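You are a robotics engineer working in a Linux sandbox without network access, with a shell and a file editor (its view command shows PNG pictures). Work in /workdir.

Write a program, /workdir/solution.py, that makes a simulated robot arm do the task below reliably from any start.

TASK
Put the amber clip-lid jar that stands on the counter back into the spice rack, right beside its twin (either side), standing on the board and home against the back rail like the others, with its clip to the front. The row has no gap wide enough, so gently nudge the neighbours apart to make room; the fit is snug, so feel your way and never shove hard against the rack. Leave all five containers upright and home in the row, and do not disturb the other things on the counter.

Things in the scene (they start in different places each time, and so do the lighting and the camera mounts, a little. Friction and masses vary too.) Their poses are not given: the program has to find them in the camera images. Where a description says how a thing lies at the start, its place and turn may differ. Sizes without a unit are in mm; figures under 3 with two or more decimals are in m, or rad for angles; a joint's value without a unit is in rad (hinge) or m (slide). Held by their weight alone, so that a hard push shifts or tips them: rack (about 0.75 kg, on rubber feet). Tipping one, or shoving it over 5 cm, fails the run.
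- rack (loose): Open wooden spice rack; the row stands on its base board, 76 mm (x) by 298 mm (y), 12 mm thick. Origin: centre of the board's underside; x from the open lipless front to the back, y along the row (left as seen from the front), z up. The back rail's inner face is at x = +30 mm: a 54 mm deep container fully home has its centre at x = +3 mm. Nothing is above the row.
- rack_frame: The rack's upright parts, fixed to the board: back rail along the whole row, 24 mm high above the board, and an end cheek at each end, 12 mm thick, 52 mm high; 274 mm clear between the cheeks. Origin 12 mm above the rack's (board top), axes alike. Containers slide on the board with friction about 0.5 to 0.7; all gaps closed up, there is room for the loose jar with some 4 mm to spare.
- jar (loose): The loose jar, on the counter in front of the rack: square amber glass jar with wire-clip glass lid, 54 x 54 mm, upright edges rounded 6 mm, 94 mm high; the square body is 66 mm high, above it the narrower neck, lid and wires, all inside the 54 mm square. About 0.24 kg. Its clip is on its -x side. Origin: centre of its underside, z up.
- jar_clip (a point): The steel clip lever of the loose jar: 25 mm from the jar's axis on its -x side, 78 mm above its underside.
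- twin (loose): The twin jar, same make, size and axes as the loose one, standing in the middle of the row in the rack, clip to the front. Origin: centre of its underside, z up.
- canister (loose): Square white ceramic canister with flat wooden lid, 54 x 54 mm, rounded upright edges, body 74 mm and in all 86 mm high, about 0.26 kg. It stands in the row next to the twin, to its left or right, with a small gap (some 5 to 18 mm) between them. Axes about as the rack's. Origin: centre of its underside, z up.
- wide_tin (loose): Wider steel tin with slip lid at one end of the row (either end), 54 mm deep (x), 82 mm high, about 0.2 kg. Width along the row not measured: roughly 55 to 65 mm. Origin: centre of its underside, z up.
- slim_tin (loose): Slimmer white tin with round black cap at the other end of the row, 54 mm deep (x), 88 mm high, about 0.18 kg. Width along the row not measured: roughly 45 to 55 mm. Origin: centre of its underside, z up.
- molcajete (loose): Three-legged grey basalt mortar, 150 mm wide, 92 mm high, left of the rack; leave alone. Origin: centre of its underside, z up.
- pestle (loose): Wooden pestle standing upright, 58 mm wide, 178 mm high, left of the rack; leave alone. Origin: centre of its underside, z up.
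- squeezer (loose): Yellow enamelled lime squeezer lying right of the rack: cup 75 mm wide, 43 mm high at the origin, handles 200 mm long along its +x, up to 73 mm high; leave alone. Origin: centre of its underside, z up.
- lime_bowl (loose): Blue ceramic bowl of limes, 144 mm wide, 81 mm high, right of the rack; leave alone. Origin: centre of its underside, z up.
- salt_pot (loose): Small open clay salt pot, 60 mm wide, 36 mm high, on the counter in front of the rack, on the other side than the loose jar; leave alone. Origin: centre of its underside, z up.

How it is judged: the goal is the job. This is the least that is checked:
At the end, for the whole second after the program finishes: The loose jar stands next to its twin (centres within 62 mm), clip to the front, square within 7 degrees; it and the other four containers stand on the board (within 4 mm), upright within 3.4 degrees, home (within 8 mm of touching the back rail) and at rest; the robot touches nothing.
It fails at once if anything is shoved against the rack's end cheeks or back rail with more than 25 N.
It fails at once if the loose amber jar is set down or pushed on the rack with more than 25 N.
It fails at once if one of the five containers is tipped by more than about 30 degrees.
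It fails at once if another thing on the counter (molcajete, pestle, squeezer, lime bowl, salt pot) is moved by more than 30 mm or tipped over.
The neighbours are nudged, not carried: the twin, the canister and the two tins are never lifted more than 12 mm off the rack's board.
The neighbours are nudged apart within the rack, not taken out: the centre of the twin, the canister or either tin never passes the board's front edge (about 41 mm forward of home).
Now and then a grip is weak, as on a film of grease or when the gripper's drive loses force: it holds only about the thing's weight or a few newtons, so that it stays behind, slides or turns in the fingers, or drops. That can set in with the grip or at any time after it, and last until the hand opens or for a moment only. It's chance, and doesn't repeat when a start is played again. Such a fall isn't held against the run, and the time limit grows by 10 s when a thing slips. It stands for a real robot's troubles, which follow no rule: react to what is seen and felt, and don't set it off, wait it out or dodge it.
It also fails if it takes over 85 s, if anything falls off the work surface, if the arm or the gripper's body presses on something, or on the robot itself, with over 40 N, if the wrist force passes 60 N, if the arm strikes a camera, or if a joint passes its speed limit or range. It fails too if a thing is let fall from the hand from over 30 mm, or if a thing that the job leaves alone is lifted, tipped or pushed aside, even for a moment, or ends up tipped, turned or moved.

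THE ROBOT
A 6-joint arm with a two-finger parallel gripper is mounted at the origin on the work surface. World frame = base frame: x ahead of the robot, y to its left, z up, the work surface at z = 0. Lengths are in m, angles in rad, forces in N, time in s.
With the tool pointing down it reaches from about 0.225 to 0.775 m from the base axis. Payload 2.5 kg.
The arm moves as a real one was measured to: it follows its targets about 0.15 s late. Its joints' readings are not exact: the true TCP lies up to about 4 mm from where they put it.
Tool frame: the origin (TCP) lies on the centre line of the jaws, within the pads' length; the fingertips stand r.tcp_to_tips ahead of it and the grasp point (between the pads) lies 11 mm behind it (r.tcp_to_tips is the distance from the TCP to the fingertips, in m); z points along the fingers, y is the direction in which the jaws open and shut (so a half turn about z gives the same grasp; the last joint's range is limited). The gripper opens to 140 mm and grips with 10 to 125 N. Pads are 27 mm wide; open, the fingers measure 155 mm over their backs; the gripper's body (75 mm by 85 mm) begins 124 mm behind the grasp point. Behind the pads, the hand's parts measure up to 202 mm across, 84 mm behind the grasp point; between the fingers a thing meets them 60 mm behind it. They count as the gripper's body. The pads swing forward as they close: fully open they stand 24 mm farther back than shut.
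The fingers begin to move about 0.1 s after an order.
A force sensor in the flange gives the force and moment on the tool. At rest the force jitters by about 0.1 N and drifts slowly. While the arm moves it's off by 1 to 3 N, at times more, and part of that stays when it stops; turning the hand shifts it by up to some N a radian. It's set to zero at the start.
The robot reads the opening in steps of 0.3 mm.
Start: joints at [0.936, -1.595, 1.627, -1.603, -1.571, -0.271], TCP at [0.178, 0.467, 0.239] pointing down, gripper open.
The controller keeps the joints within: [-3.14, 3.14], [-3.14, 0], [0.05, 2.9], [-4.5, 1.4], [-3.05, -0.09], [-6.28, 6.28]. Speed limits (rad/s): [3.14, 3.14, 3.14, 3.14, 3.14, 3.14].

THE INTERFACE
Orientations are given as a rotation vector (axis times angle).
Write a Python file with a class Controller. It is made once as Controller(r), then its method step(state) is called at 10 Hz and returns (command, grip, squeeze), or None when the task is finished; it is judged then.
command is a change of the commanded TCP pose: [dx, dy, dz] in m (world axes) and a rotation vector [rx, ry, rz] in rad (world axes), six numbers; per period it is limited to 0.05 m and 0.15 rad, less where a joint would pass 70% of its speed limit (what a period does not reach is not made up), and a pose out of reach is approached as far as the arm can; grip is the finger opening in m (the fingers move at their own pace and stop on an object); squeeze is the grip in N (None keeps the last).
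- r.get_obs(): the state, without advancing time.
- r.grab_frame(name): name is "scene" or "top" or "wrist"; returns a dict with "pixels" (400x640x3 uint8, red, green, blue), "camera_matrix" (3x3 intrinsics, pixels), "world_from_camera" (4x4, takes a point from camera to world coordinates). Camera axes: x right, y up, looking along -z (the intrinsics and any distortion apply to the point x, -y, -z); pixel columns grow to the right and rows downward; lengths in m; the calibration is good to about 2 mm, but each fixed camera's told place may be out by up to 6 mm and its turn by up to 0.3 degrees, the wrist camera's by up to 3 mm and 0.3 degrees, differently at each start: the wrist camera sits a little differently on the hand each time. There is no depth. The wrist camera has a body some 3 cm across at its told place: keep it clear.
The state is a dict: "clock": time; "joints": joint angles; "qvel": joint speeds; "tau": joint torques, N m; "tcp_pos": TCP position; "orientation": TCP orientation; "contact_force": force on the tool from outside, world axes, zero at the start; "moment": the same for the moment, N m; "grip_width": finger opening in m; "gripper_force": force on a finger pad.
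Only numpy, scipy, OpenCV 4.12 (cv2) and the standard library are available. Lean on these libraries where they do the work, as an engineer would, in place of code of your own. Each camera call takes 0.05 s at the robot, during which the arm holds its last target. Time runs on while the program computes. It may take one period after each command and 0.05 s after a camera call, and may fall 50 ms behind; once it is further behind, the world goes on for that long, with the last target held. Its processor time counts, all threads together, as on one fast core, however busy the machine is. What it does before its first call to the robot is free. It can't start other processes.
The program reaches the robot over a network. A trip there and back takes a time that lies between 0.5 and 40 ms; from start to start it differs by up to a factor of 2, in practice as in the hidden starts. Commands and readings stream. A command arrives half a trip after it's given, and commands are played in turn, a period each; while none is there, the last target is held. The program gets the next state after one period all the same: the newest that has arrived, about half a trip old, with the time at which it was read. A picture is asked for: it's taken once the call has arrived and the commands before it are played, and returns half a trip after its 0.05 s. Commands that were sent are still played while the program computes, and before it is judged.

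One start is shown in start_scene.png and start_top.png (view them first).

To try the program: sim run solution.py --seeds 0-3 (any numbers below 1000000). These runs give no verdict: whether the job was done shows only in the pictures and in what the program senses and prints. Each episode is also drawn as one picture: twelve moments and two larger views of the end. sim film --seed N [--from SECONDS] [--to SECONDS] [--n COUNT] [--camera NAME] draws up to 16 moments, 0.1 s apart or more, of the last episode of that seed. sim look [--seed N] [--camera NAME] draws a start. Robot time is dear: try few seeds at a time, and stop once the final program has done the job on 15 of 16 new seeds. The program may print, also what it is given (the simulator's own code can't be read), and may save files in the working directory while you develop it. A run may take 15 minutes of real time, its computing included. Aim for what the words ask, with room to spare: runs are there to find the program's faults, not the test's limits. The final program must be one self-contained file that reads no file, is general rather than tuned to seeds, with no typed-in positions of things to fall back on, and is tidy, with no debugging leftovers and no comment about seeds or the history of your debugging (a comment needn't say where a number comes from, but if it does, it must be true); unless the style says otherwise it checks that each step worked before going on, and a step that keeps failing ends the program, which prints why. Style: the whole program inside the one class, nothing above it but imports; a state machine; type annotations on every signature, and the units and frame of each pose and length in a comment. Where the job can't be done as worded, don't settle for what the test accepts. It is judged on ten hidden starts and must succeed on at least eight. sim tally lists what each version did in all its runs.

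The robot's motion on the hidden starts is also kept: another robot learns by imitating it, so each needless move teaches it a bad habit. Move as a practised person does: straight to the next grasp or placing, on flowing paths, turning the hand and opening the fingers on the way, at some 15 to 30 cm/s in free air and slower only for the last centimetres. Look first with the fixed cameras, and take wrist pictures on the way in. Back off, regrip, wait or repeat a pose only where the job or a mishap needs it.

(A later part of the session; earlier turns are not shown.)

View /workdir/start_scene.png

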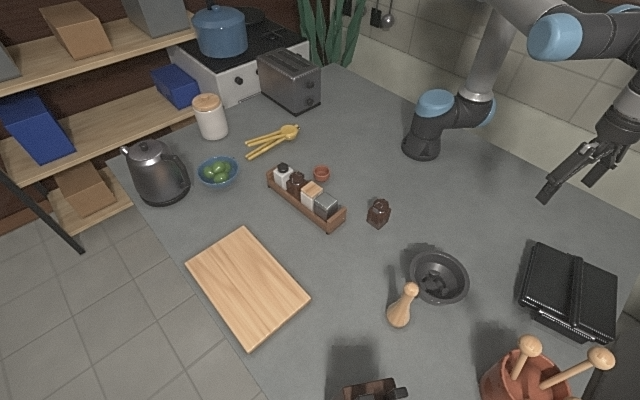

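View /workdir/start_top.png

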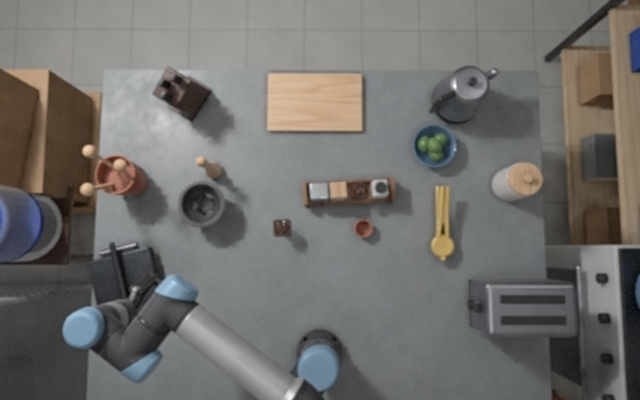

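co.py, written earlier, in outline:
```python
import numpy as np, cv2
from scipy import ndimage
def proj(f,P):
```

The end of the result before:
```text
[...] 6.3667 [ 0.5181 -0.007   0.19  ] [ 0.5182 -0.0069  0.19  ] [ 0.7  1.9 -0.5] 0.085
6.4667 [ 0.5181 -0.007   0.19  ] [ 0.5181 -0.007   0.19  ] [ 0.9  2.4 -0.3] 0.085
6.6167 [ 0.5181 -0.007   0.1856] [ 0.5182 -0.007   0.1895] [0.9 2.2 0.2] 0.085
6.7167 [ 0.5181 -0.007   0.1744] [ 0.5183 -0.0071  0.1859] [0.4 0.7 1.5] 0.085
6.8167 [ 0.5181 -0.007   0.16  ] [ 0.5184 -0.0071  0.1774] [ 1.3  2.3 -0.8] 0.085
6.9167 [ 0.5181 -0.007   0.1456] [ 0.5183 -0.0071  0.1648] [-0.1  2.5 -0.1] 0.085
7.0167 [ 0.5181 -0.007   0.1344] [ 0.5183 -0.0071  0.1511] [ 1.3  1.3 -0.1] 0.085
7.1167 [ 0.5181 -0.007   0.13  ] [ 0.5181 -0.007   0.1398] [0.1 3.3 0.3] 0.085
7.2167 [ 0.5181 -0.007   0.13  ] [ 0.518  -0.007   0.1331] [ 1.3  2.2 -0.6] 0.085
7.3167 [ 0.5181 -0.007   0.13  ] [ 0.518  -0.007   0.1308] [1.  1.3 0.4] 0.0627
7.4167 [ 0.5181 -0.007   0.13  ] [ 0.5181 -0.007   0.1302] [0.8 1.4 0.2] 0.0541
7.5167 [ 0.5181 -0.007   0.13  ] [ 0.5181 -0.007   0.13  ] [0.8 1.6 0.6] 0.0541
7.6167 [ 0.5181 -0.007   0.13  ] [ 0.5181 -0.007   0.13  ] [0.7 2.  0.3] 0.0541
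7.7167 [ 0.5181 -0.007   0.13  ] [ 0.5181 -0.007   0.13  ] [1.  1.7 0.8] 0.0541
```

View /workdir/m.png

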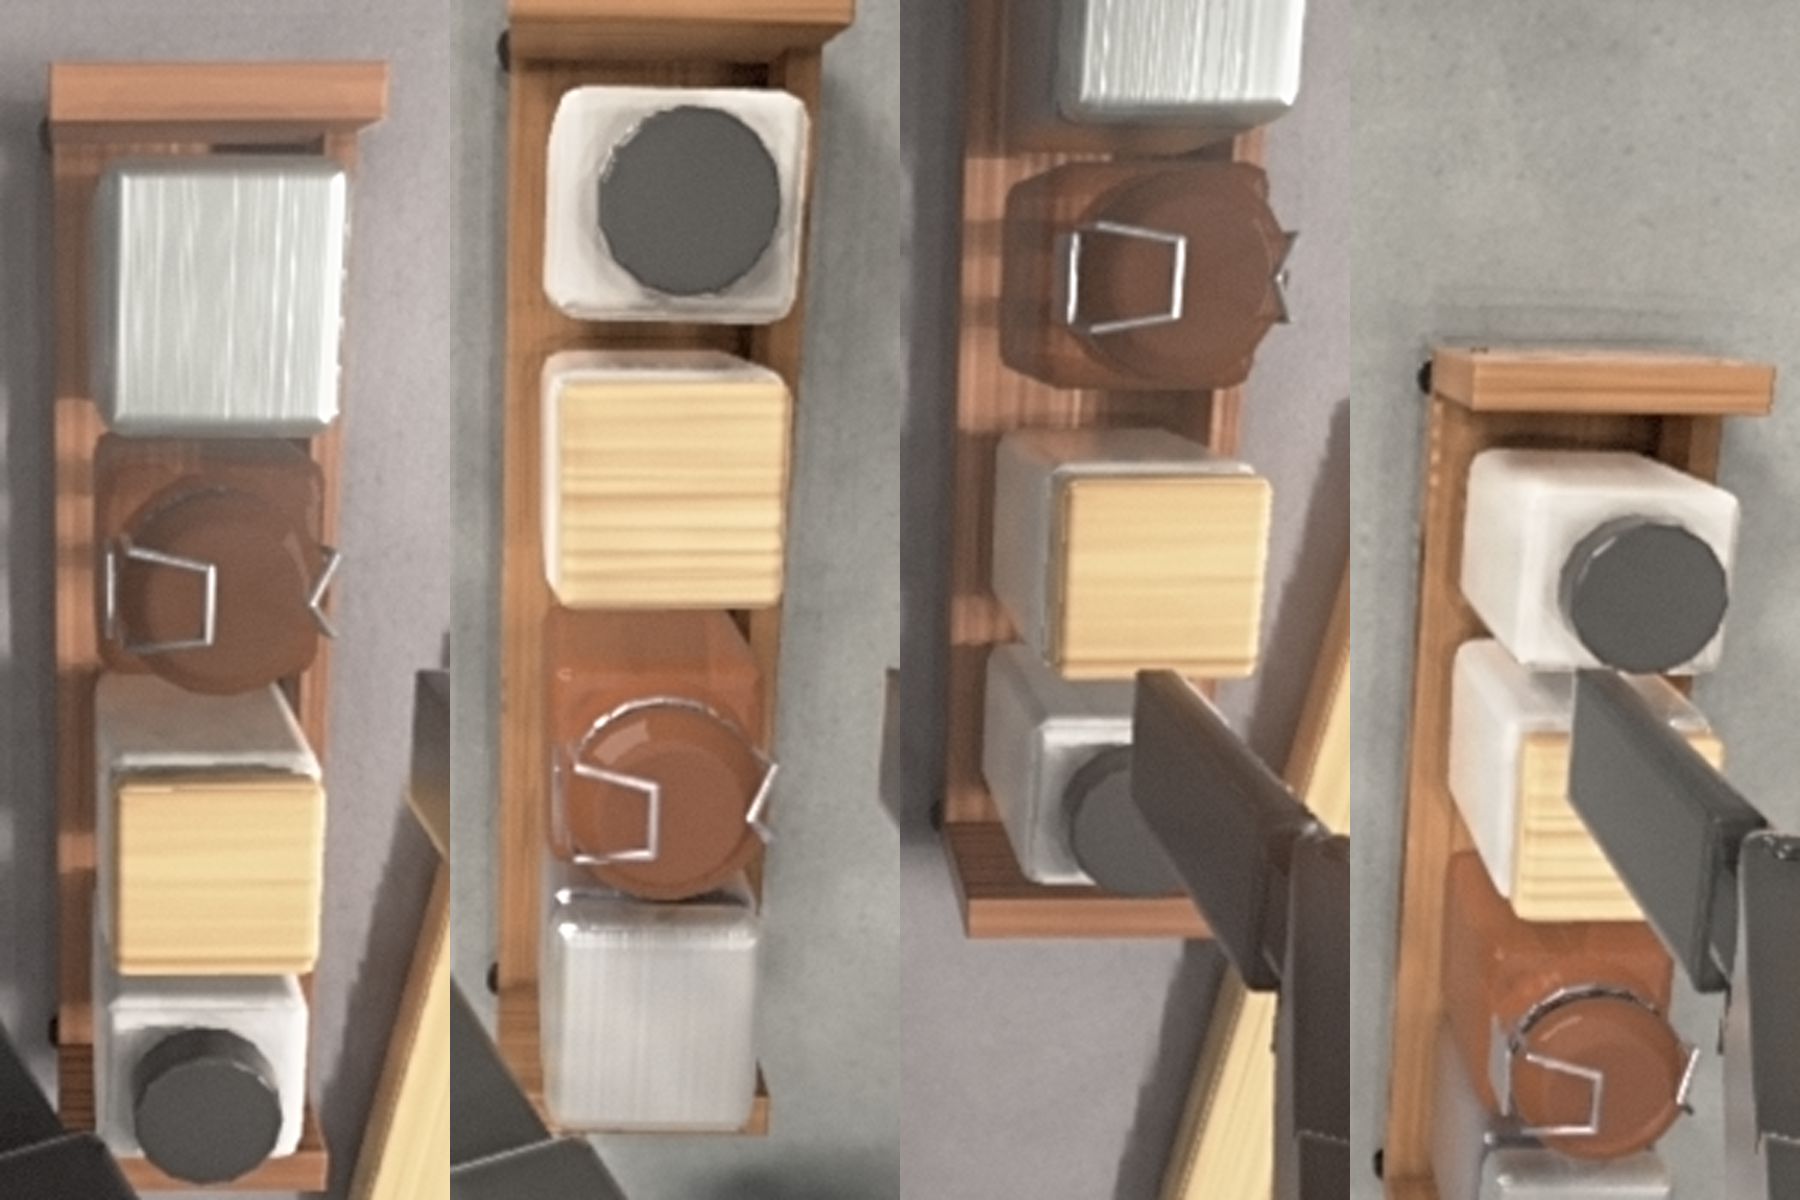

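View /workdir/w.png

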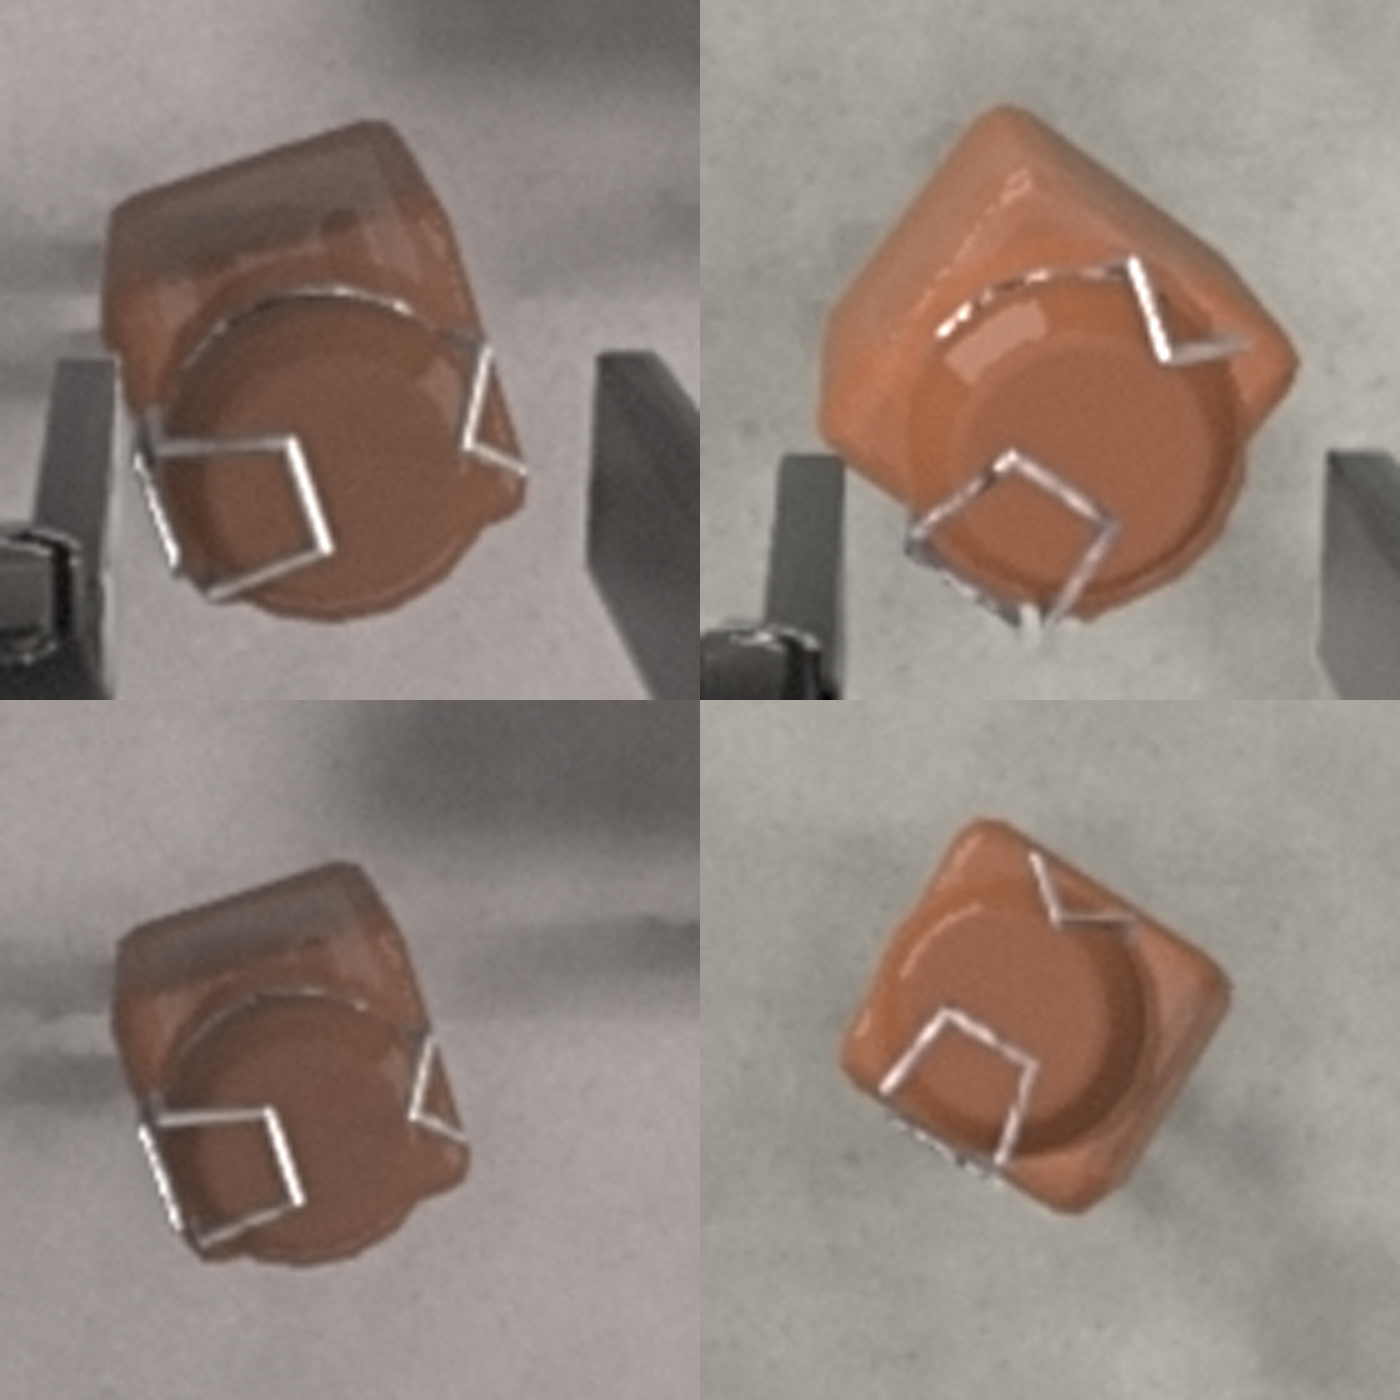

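```bash
cd /workdir; cat > fit.py <<'E'
import pickle,glob,cv2,numpy as np,sys,time
from scipy.spatial.transform import Rotation as R
from scipy import optimize, ndimage
from co import proj
np.set_printoptions(precision=4,suppress=True,linewidth=150)
D=[pickle.load(open(fn,'rb')) for fn in sorted(glob.glob('data/p1*'))]
def tool(o):
    T=np.eye(4);T[:3,:3]=R.from_rotvec(o['orientation']).as_matrix();T[:3,3]=o['tcp_pos'];return T
def draw(f,P,box,s=6,col=(0,255,0)):
    x,y,w,h=box
    im=cv2.resize(f['pixels'][y:y+h,x:x+w,::-1],None,fx=s,fy=s,interpolation=cv2.INTER_CUBIC)
    for u in proj(f,P): cv2.circle(im,(int((u[0]-x+.5)*s),int((u[1]-y+.5)*s)),1,col,-1)
    return im
def edge(a,b,n,k=8,d=.0006):
    p=np.linspace(a,b,k);n=np.array(n)*d
    return np.r_[np.c_[p-n,np.ones(k)],np.c_[p+n,-np.ones(k)]]
def fingers(w,tip,d):
    M=[]
    for s in(-1,1):
        i,o=s*w/2,s*(w/2+.0075)
        M+=[edge((.0135,i+s*.001,tip),(.0135,o-s*.001,tip),(0,0,2.5),8,d),edge((.011,i,tip),(-.011,i,tip),(0,-s,0),8,d),edge((.0135,o,tip-.003),(.0135,o,tip-.03),(0,s,0),8,d)]
    return np.vstack(M)
if __name__=='__main__':
  o=[]
  for d in D:
    for k in (0,7,8):
        f=dict(d['frames'][k]);f['world_from_camera']=np.linalg.inv(tool(f['obs']))@f['world_from_camera']
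        w=f['obs']['grip_width'];tip=.008-.1*(1-np.sqrt(1-(w/.2-.05)**2))
        g=np.log(f['pixels'].mean(2)+10);t=np.zeros(3)
        for dd,sg in((.003,3),(.0006,1)):
            M=fingers(w,tip,dd);G=cv2.GaussianBlur(g,(0,0),sg)
            c=lambda t:M[:,3]@ndimage.map_coordinates(G,proj(f,M[:,:3]+t).T[::-1],order=1)
            r=optimize.minimize(c,t,method='Nelder-Mead',options=dict(initial_simplex=t+np.r_[np.zeros((1,3)),np.eye(3)*dd],xatol=2e-5));t=r.x
        print(w,tip,t*1e3,r.fun/len(M)*2)
        M=fingers(w,tip,0)
        u=proj(f,np.array([[0,-w/2,tip],[0,w/2,tip]])).astype(int)
        o.append(np.vstack([draw(f,M[:,:3]+t,(a[0]-30,210,60,80),5) for a in u]))
  cv2.imwrite('m.png',np.hstack(o))
E
python3 fit.py
```

View /workdir/m.png

```text
0.140104 -0.016051087591723863 [-2.0388 -3.5486  1.4769] -0.196948368890327
0.084992 0.000704099067948453 [-1.0929 -2.7816 -0.1611] -0.2669610492585412
0.054116 0.005536888590932614 [ 0.5299 -4.2704 -6.1591] -0.2317567928662738
0.140104 -0.016051087591723863 [-0.0484  0.0471 -2.4359] -0.32413908531899677
0.084992 0.000704099067948453 [-0.307   0.0771 -2.1944] -0.22143933574627342
0.054116 0.005536888590932614 [-0.3086  0.0766 -2.0844] -0.2704905102034158
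```

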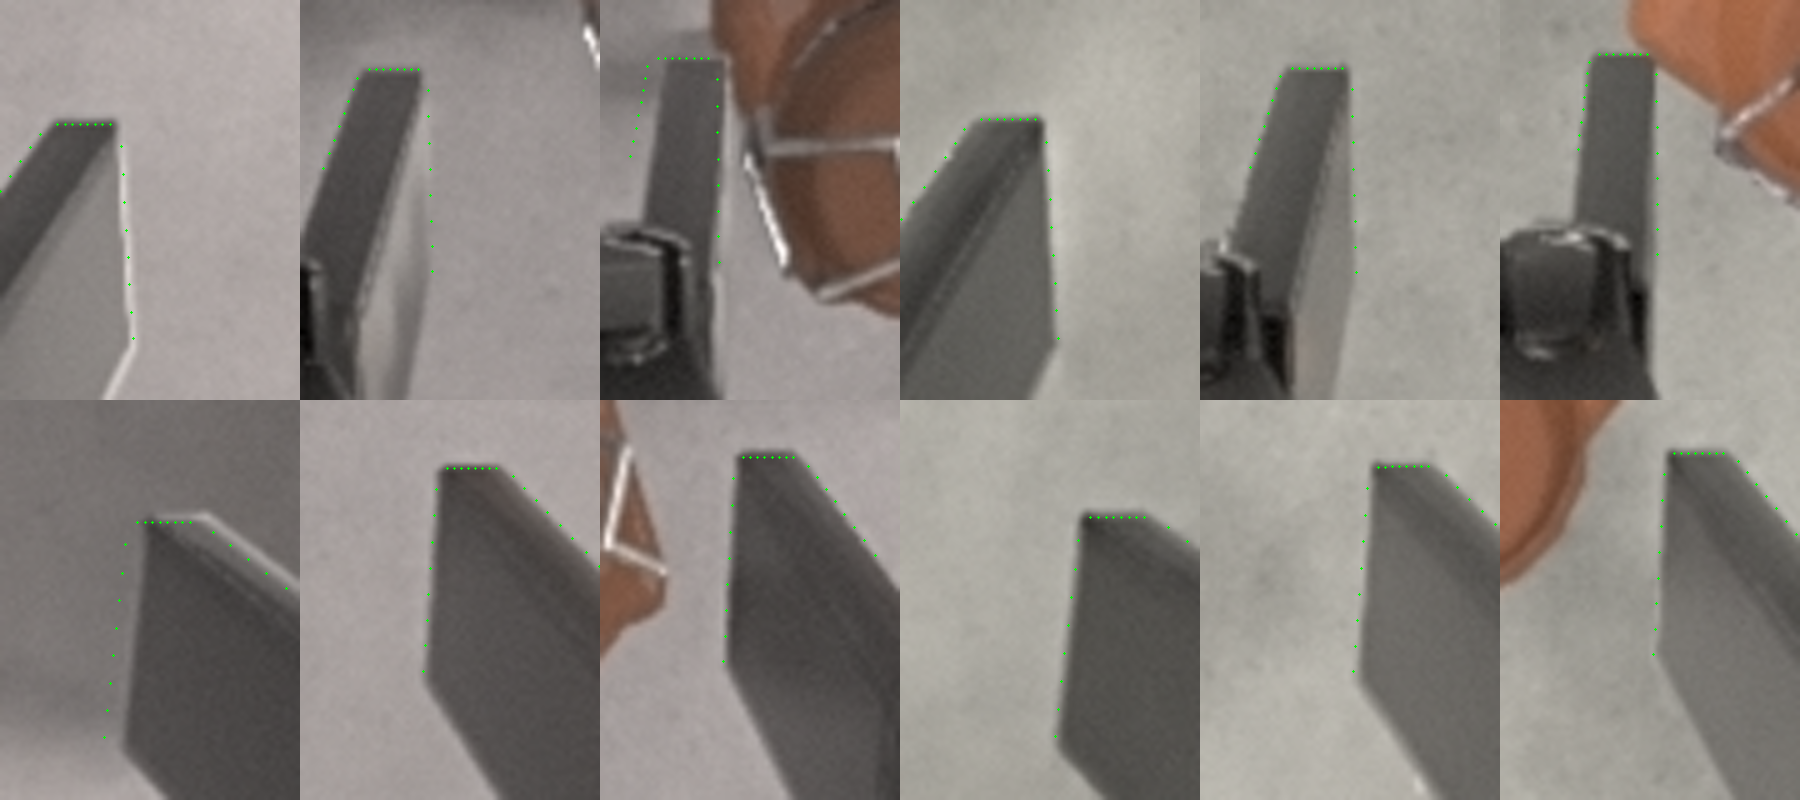

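```bash
cd /workdir; cat > fit2.py <<'E'
from fit import *
def calib(d,ks):
    f0=d['frames'][4];C=np.linalg.inv(tool(f0['obs']))@f0['world_from_camera'];f=dict(f0,world_from_camera=C)
    w=.085;tip=.008-.1*(1-np.sqrt(1-(w/.2-.05)**2));t=np.zeros(3)
    for sg in (3,.8):
        E=sum(np.sqrt(ndimage.gaussian_gradient_magnitude(np.log(d['frames'][k]['pixels'][...,1].astype(np.float32)+10),.7)) for k in ks)
        G=cv2.GaussianBlur(E,(0,0),sg);M=fingers(w,tip,0)
        c=lambda t:-ndimage.map_coordinates(G,proj(f,M[:,:3]+t).T[::-1],order=1).mean()
        r=optimize.minimize(c,t,method='Nelder-Mead',options=dict(initial_simplex=t+np.r_[np.zeros((1,3)),np.eye(3)*sg*.0007],xatol=2e-5));t=r.x
    return t
for d in D:
    for ks in ([1],[2],[3],[4],[5],[1,2,3],[2,3,4],[3,4,5],range(1,8)): t=calib(d,ks);print(ks,t*1e3)
    Rt=lambda f:f['world_from_camera'][:3,:3]@(np.linalg.inv(tool(d['frames'][4]['obs']))@d['frames'][4]['world_from_camera'])[:3,:3].T
    for f in d['frames']: f['world_from_camera'][:3,3]-=Rt(f)@t
pickle.dump(D,open('data/cal.pkl','wb'))
# triangulate wire corners picked by eye
def tri(obs):
    return optimize.least_squares(lambda p:np.concatenate([proj(f,p)-u for f,u in obs]),[.5,0,.09])
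F=D[1]['frames']
pk=lambda x,y,ox,oy:np.array([x/5+ox-.5,y/5+oy-.5])
A={'barL':((1010,457),(948,1013)),'barR':((1113,524),(1035,1066)),'legL':((915,535),(884,1092)),'legR':((1045,625),(998,1165)),'hmid':((1165,358),(1058,920)),'hL':((1133,262),(1033,855)),'hR':((1243,347),(1135,920))}
P={}
for k,(a,b) in A.items():
    r=tri([(F[8],pk(a[0]-700,a[1],290,130)),(F[2],pk(b[0]-700,b[1]-700,200,20))]);print(k,r.x*1e3,r.fun);P[k]=r.x
e=P['barL']-P['barR'];ey=e/np.linalg.norm(e);ey[2]=0;ex=np.array([ey[1],-ey[0],0]);c=(P['barL']+P['barR'])/2
for k,p in P.items():print(k,np.array([(p-c)@ex,(p-c)@ey,p[2]])*1e3)
print(c,np.arctan2(ex[1],ex[0]))
E
python3 fit2.py
```

```text
[1] [-0.9282 -2.6699 -1.7807]
[2] [-3.076  -3.5072  5.2398]
[3] [-0.9458 -2.6396 -0.4183]
[4] [-1.3396 -2.7859 -0.5791]
[5] [-1.1175 -2.6062 -0.3713]
[1, 2, 3] [-1.1391 -2.764  -1.1525]
[2, 3, 4] [-1.2401 -2.7934 -0.8548]
[3, 4, 5] [-1.2682 -2.7341 -0.7742]
range(1, 8) [-1.2523 -2.7943 -0.8262]
[1] [-0.0312  0.1453 -3.0052]
[2] [-0.0641  0.1485 -2.5458]
[3] [-0.1311  0.2749 -2.7228]
[4] [-0.1724  0.178  -2.606 ]
[5] [-0.1142  0.1617 -2.7751]
[1, 2, 3] [-0.1057  0.1641 -2.789 ]
[2, 3, 4] [-0.1881  0.2313 -2.55  ]
[3, 4, 5] [-0.1708  0.2184 -2.6065]
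range(1, 8) [-0.1037  0.1651 -2.7986]
barL [445.3326 116.6209  88.7897] [-0.0236  0.0167  0.0282 -0.0229]
barR [458.6376 106.8079  89.0131] [-0.1948  0.1408  0.2319 -0.1928]
legL [432.4833 105.2797  86.4563] [-0.1652  0.11    0.1976 -0.1516]
legR [449.693   91.3578  85.6923] [-0.2176  0.149   0.2588 -0.204 ]
hmid [465.5496 129.3016  88.8083] [-0.1588  0.1226  0.1888 -0.1677]
hL [462.228  140.491   81.8098] [-0.3189  0.2501  0.3776 -0.3407]
hR [477.1984 128.3271  80.9459] [ 0.0581 -0.0464 -0.0685  0.0629]
barL [ 0.      8.2654 88.7897]
barR [ 0.     -8.2654 89.0131]
legL [-16.7527  11.8742  86.4563]
legR [-17.7417 -10.2374  85.6923]
hmid [22.2033 -0.4773 88.8083]
hL [29.2361  8.8367 81.8098]
hR [ 28.3328 -10.4296  80.9459]
[0.452  0.1117 0.0889] 0.935313419942602
```

```bash
cd /workdir; cat > fit3.py <<'E'
from fit import *
D=pickle.load(open('data/cal.pkl','rb'))
def place(P,p): 
    c,s=np.cos(p[3]),np.sin(p[3]);return P@np.array([[c,s,0],[-s,c,0],[0,0,1]])+p[:3]
def warm(f):
    g=f['pixels'].astype(np.float32)+10;return np.log(g[...,0]/g[...,2])
def rack(d):
    M=[edge((-.038,-.125,.012),(-.038,.125,.012),(-1,0,0),40,d)]
    for s in(-1,1):
        M+=[edge((-.033,s*.149,.064),(.033,s*.149,.064),(0,s,0),10,d),edge((.038,s*.139,.064),(.038,s*.147,.064),(1,0,0),3,d),edge((-.038,s*.139,.064),(-.038,s*.147,.064),(-1,0,0),3,d)]
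    return np.vstack(M)
def lid(d,h=.026):
    return np.vstack([edge((n[0]*h-.018*n[1],n[1]*h-.018*n[0],.086),(n[0]*h+.018*n[1],n[1]*h+.018*n[0],.086),(*n,0),8,d) for n in((1,0),(-1,0),(0,1),(0,-1))])
def fit(f,F,model,p,steps=((.006,3),(.002,1.5),(.0007,.8))):
    for dd,sg in steps:
        M=model(dd);G=cv2.GaussianBlur(F,(0,0),sg)
        c=lambda p:-M[:,3]@ndimage.map_coordinates(G,proj(f,place(M[:,:3],p)).T[::-1],order=1,mode='nearest')
        r=optimize.minimize(c,p,method='Nelder-Mead',options=dict(initial_simplex=p+np.r_[np.zeros((1,4)),np.diag([1,1,1,8])*dd],xatol=2e-5));p=r.x
    return p,-r.fun/len(M)*2
o=[]
for d,cy in zip(D,(-.035,.03)):
    c,a,j=d['coarse'];p0=np.array([*c,0,a]);p0,_=fit(d['frames'][4],warm(d['frames'][4]),rack,p0);print(c,a)
    for k in (3,4,5):
        f=d['frames'][k];p,s=fit(f,warm(f),rack,p0);print('rack',k,p*1e3,s)
        q=np.r_[place(np.array([.003,cy,.012]),p),p[3]];q,s=fit(f,warm(f),lid,q);print('  lid',q*1e3,s,(R.from_euler('z',-p[3]).apply(q[:3]-p[:3]))*1e3)
        o.append(draw(f,np.r_[place(rack(0)[:,:3],p),place(lid(0)[:,:3],q)],(310,0,140,400),2))
cv2.imwrite('m.png',np.hstack(o))
E
python3 fit3.py
```

View /workdir/m.png

```text
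[0.62  0.176] 0.17453292519943295
rack 3 [630.379  179.5725  -6.5446 175.5592] 0.050367347275217376
  lid [638.5773 150.2938  -8.4054 256.4943] 0.05228446424007416 [  2.9585 -30.2606  -1.8608]
rack 4 [628.0868 189.4841 -14.8084 175.5799] 0.05868816308470236
  lid [637.1645 156.5403   7.0287 215.7857] 0.05679331114515662 [  3.1836 -34.023   21.837 ]
rack 5 [628.2338 190.5501 -10.3977 181.1095] 0.065997328557488
  lid [638.3008 151.6194  -6.6791 210.6357] 0.06357178464531898 [  2.8901 -40.1073   3.7187]
[ 0.612 -0.104] -0.03490658503988659
rack 3 [ 619.4369 -103.5664   -0.2209  -48.4398] 0.1122056750787629
  lid [ 622.3317  -92.3745   -7.1721 -172.3658] 0.05379954352974892 [ 2.3495 11.319  -6.9512]
rack 4 [ 620.2376 -103.7324   -1.7723  -52.8649] 0.12291897812651263
  lid [622.7279 -68.2222  12.2151 -36.4532] 0.0991345145739615 [ 0.6105 35.5922 13.9874]
rack 5 [ 619.9943 -103.222    -0.6967  -50.709 ] 0.10727770078099436
  lid [ 608.8437 -105.1063   52.1695  -36.396 ] 0.11955091636627913 [-11.0408  -2.447   52.8662]
```

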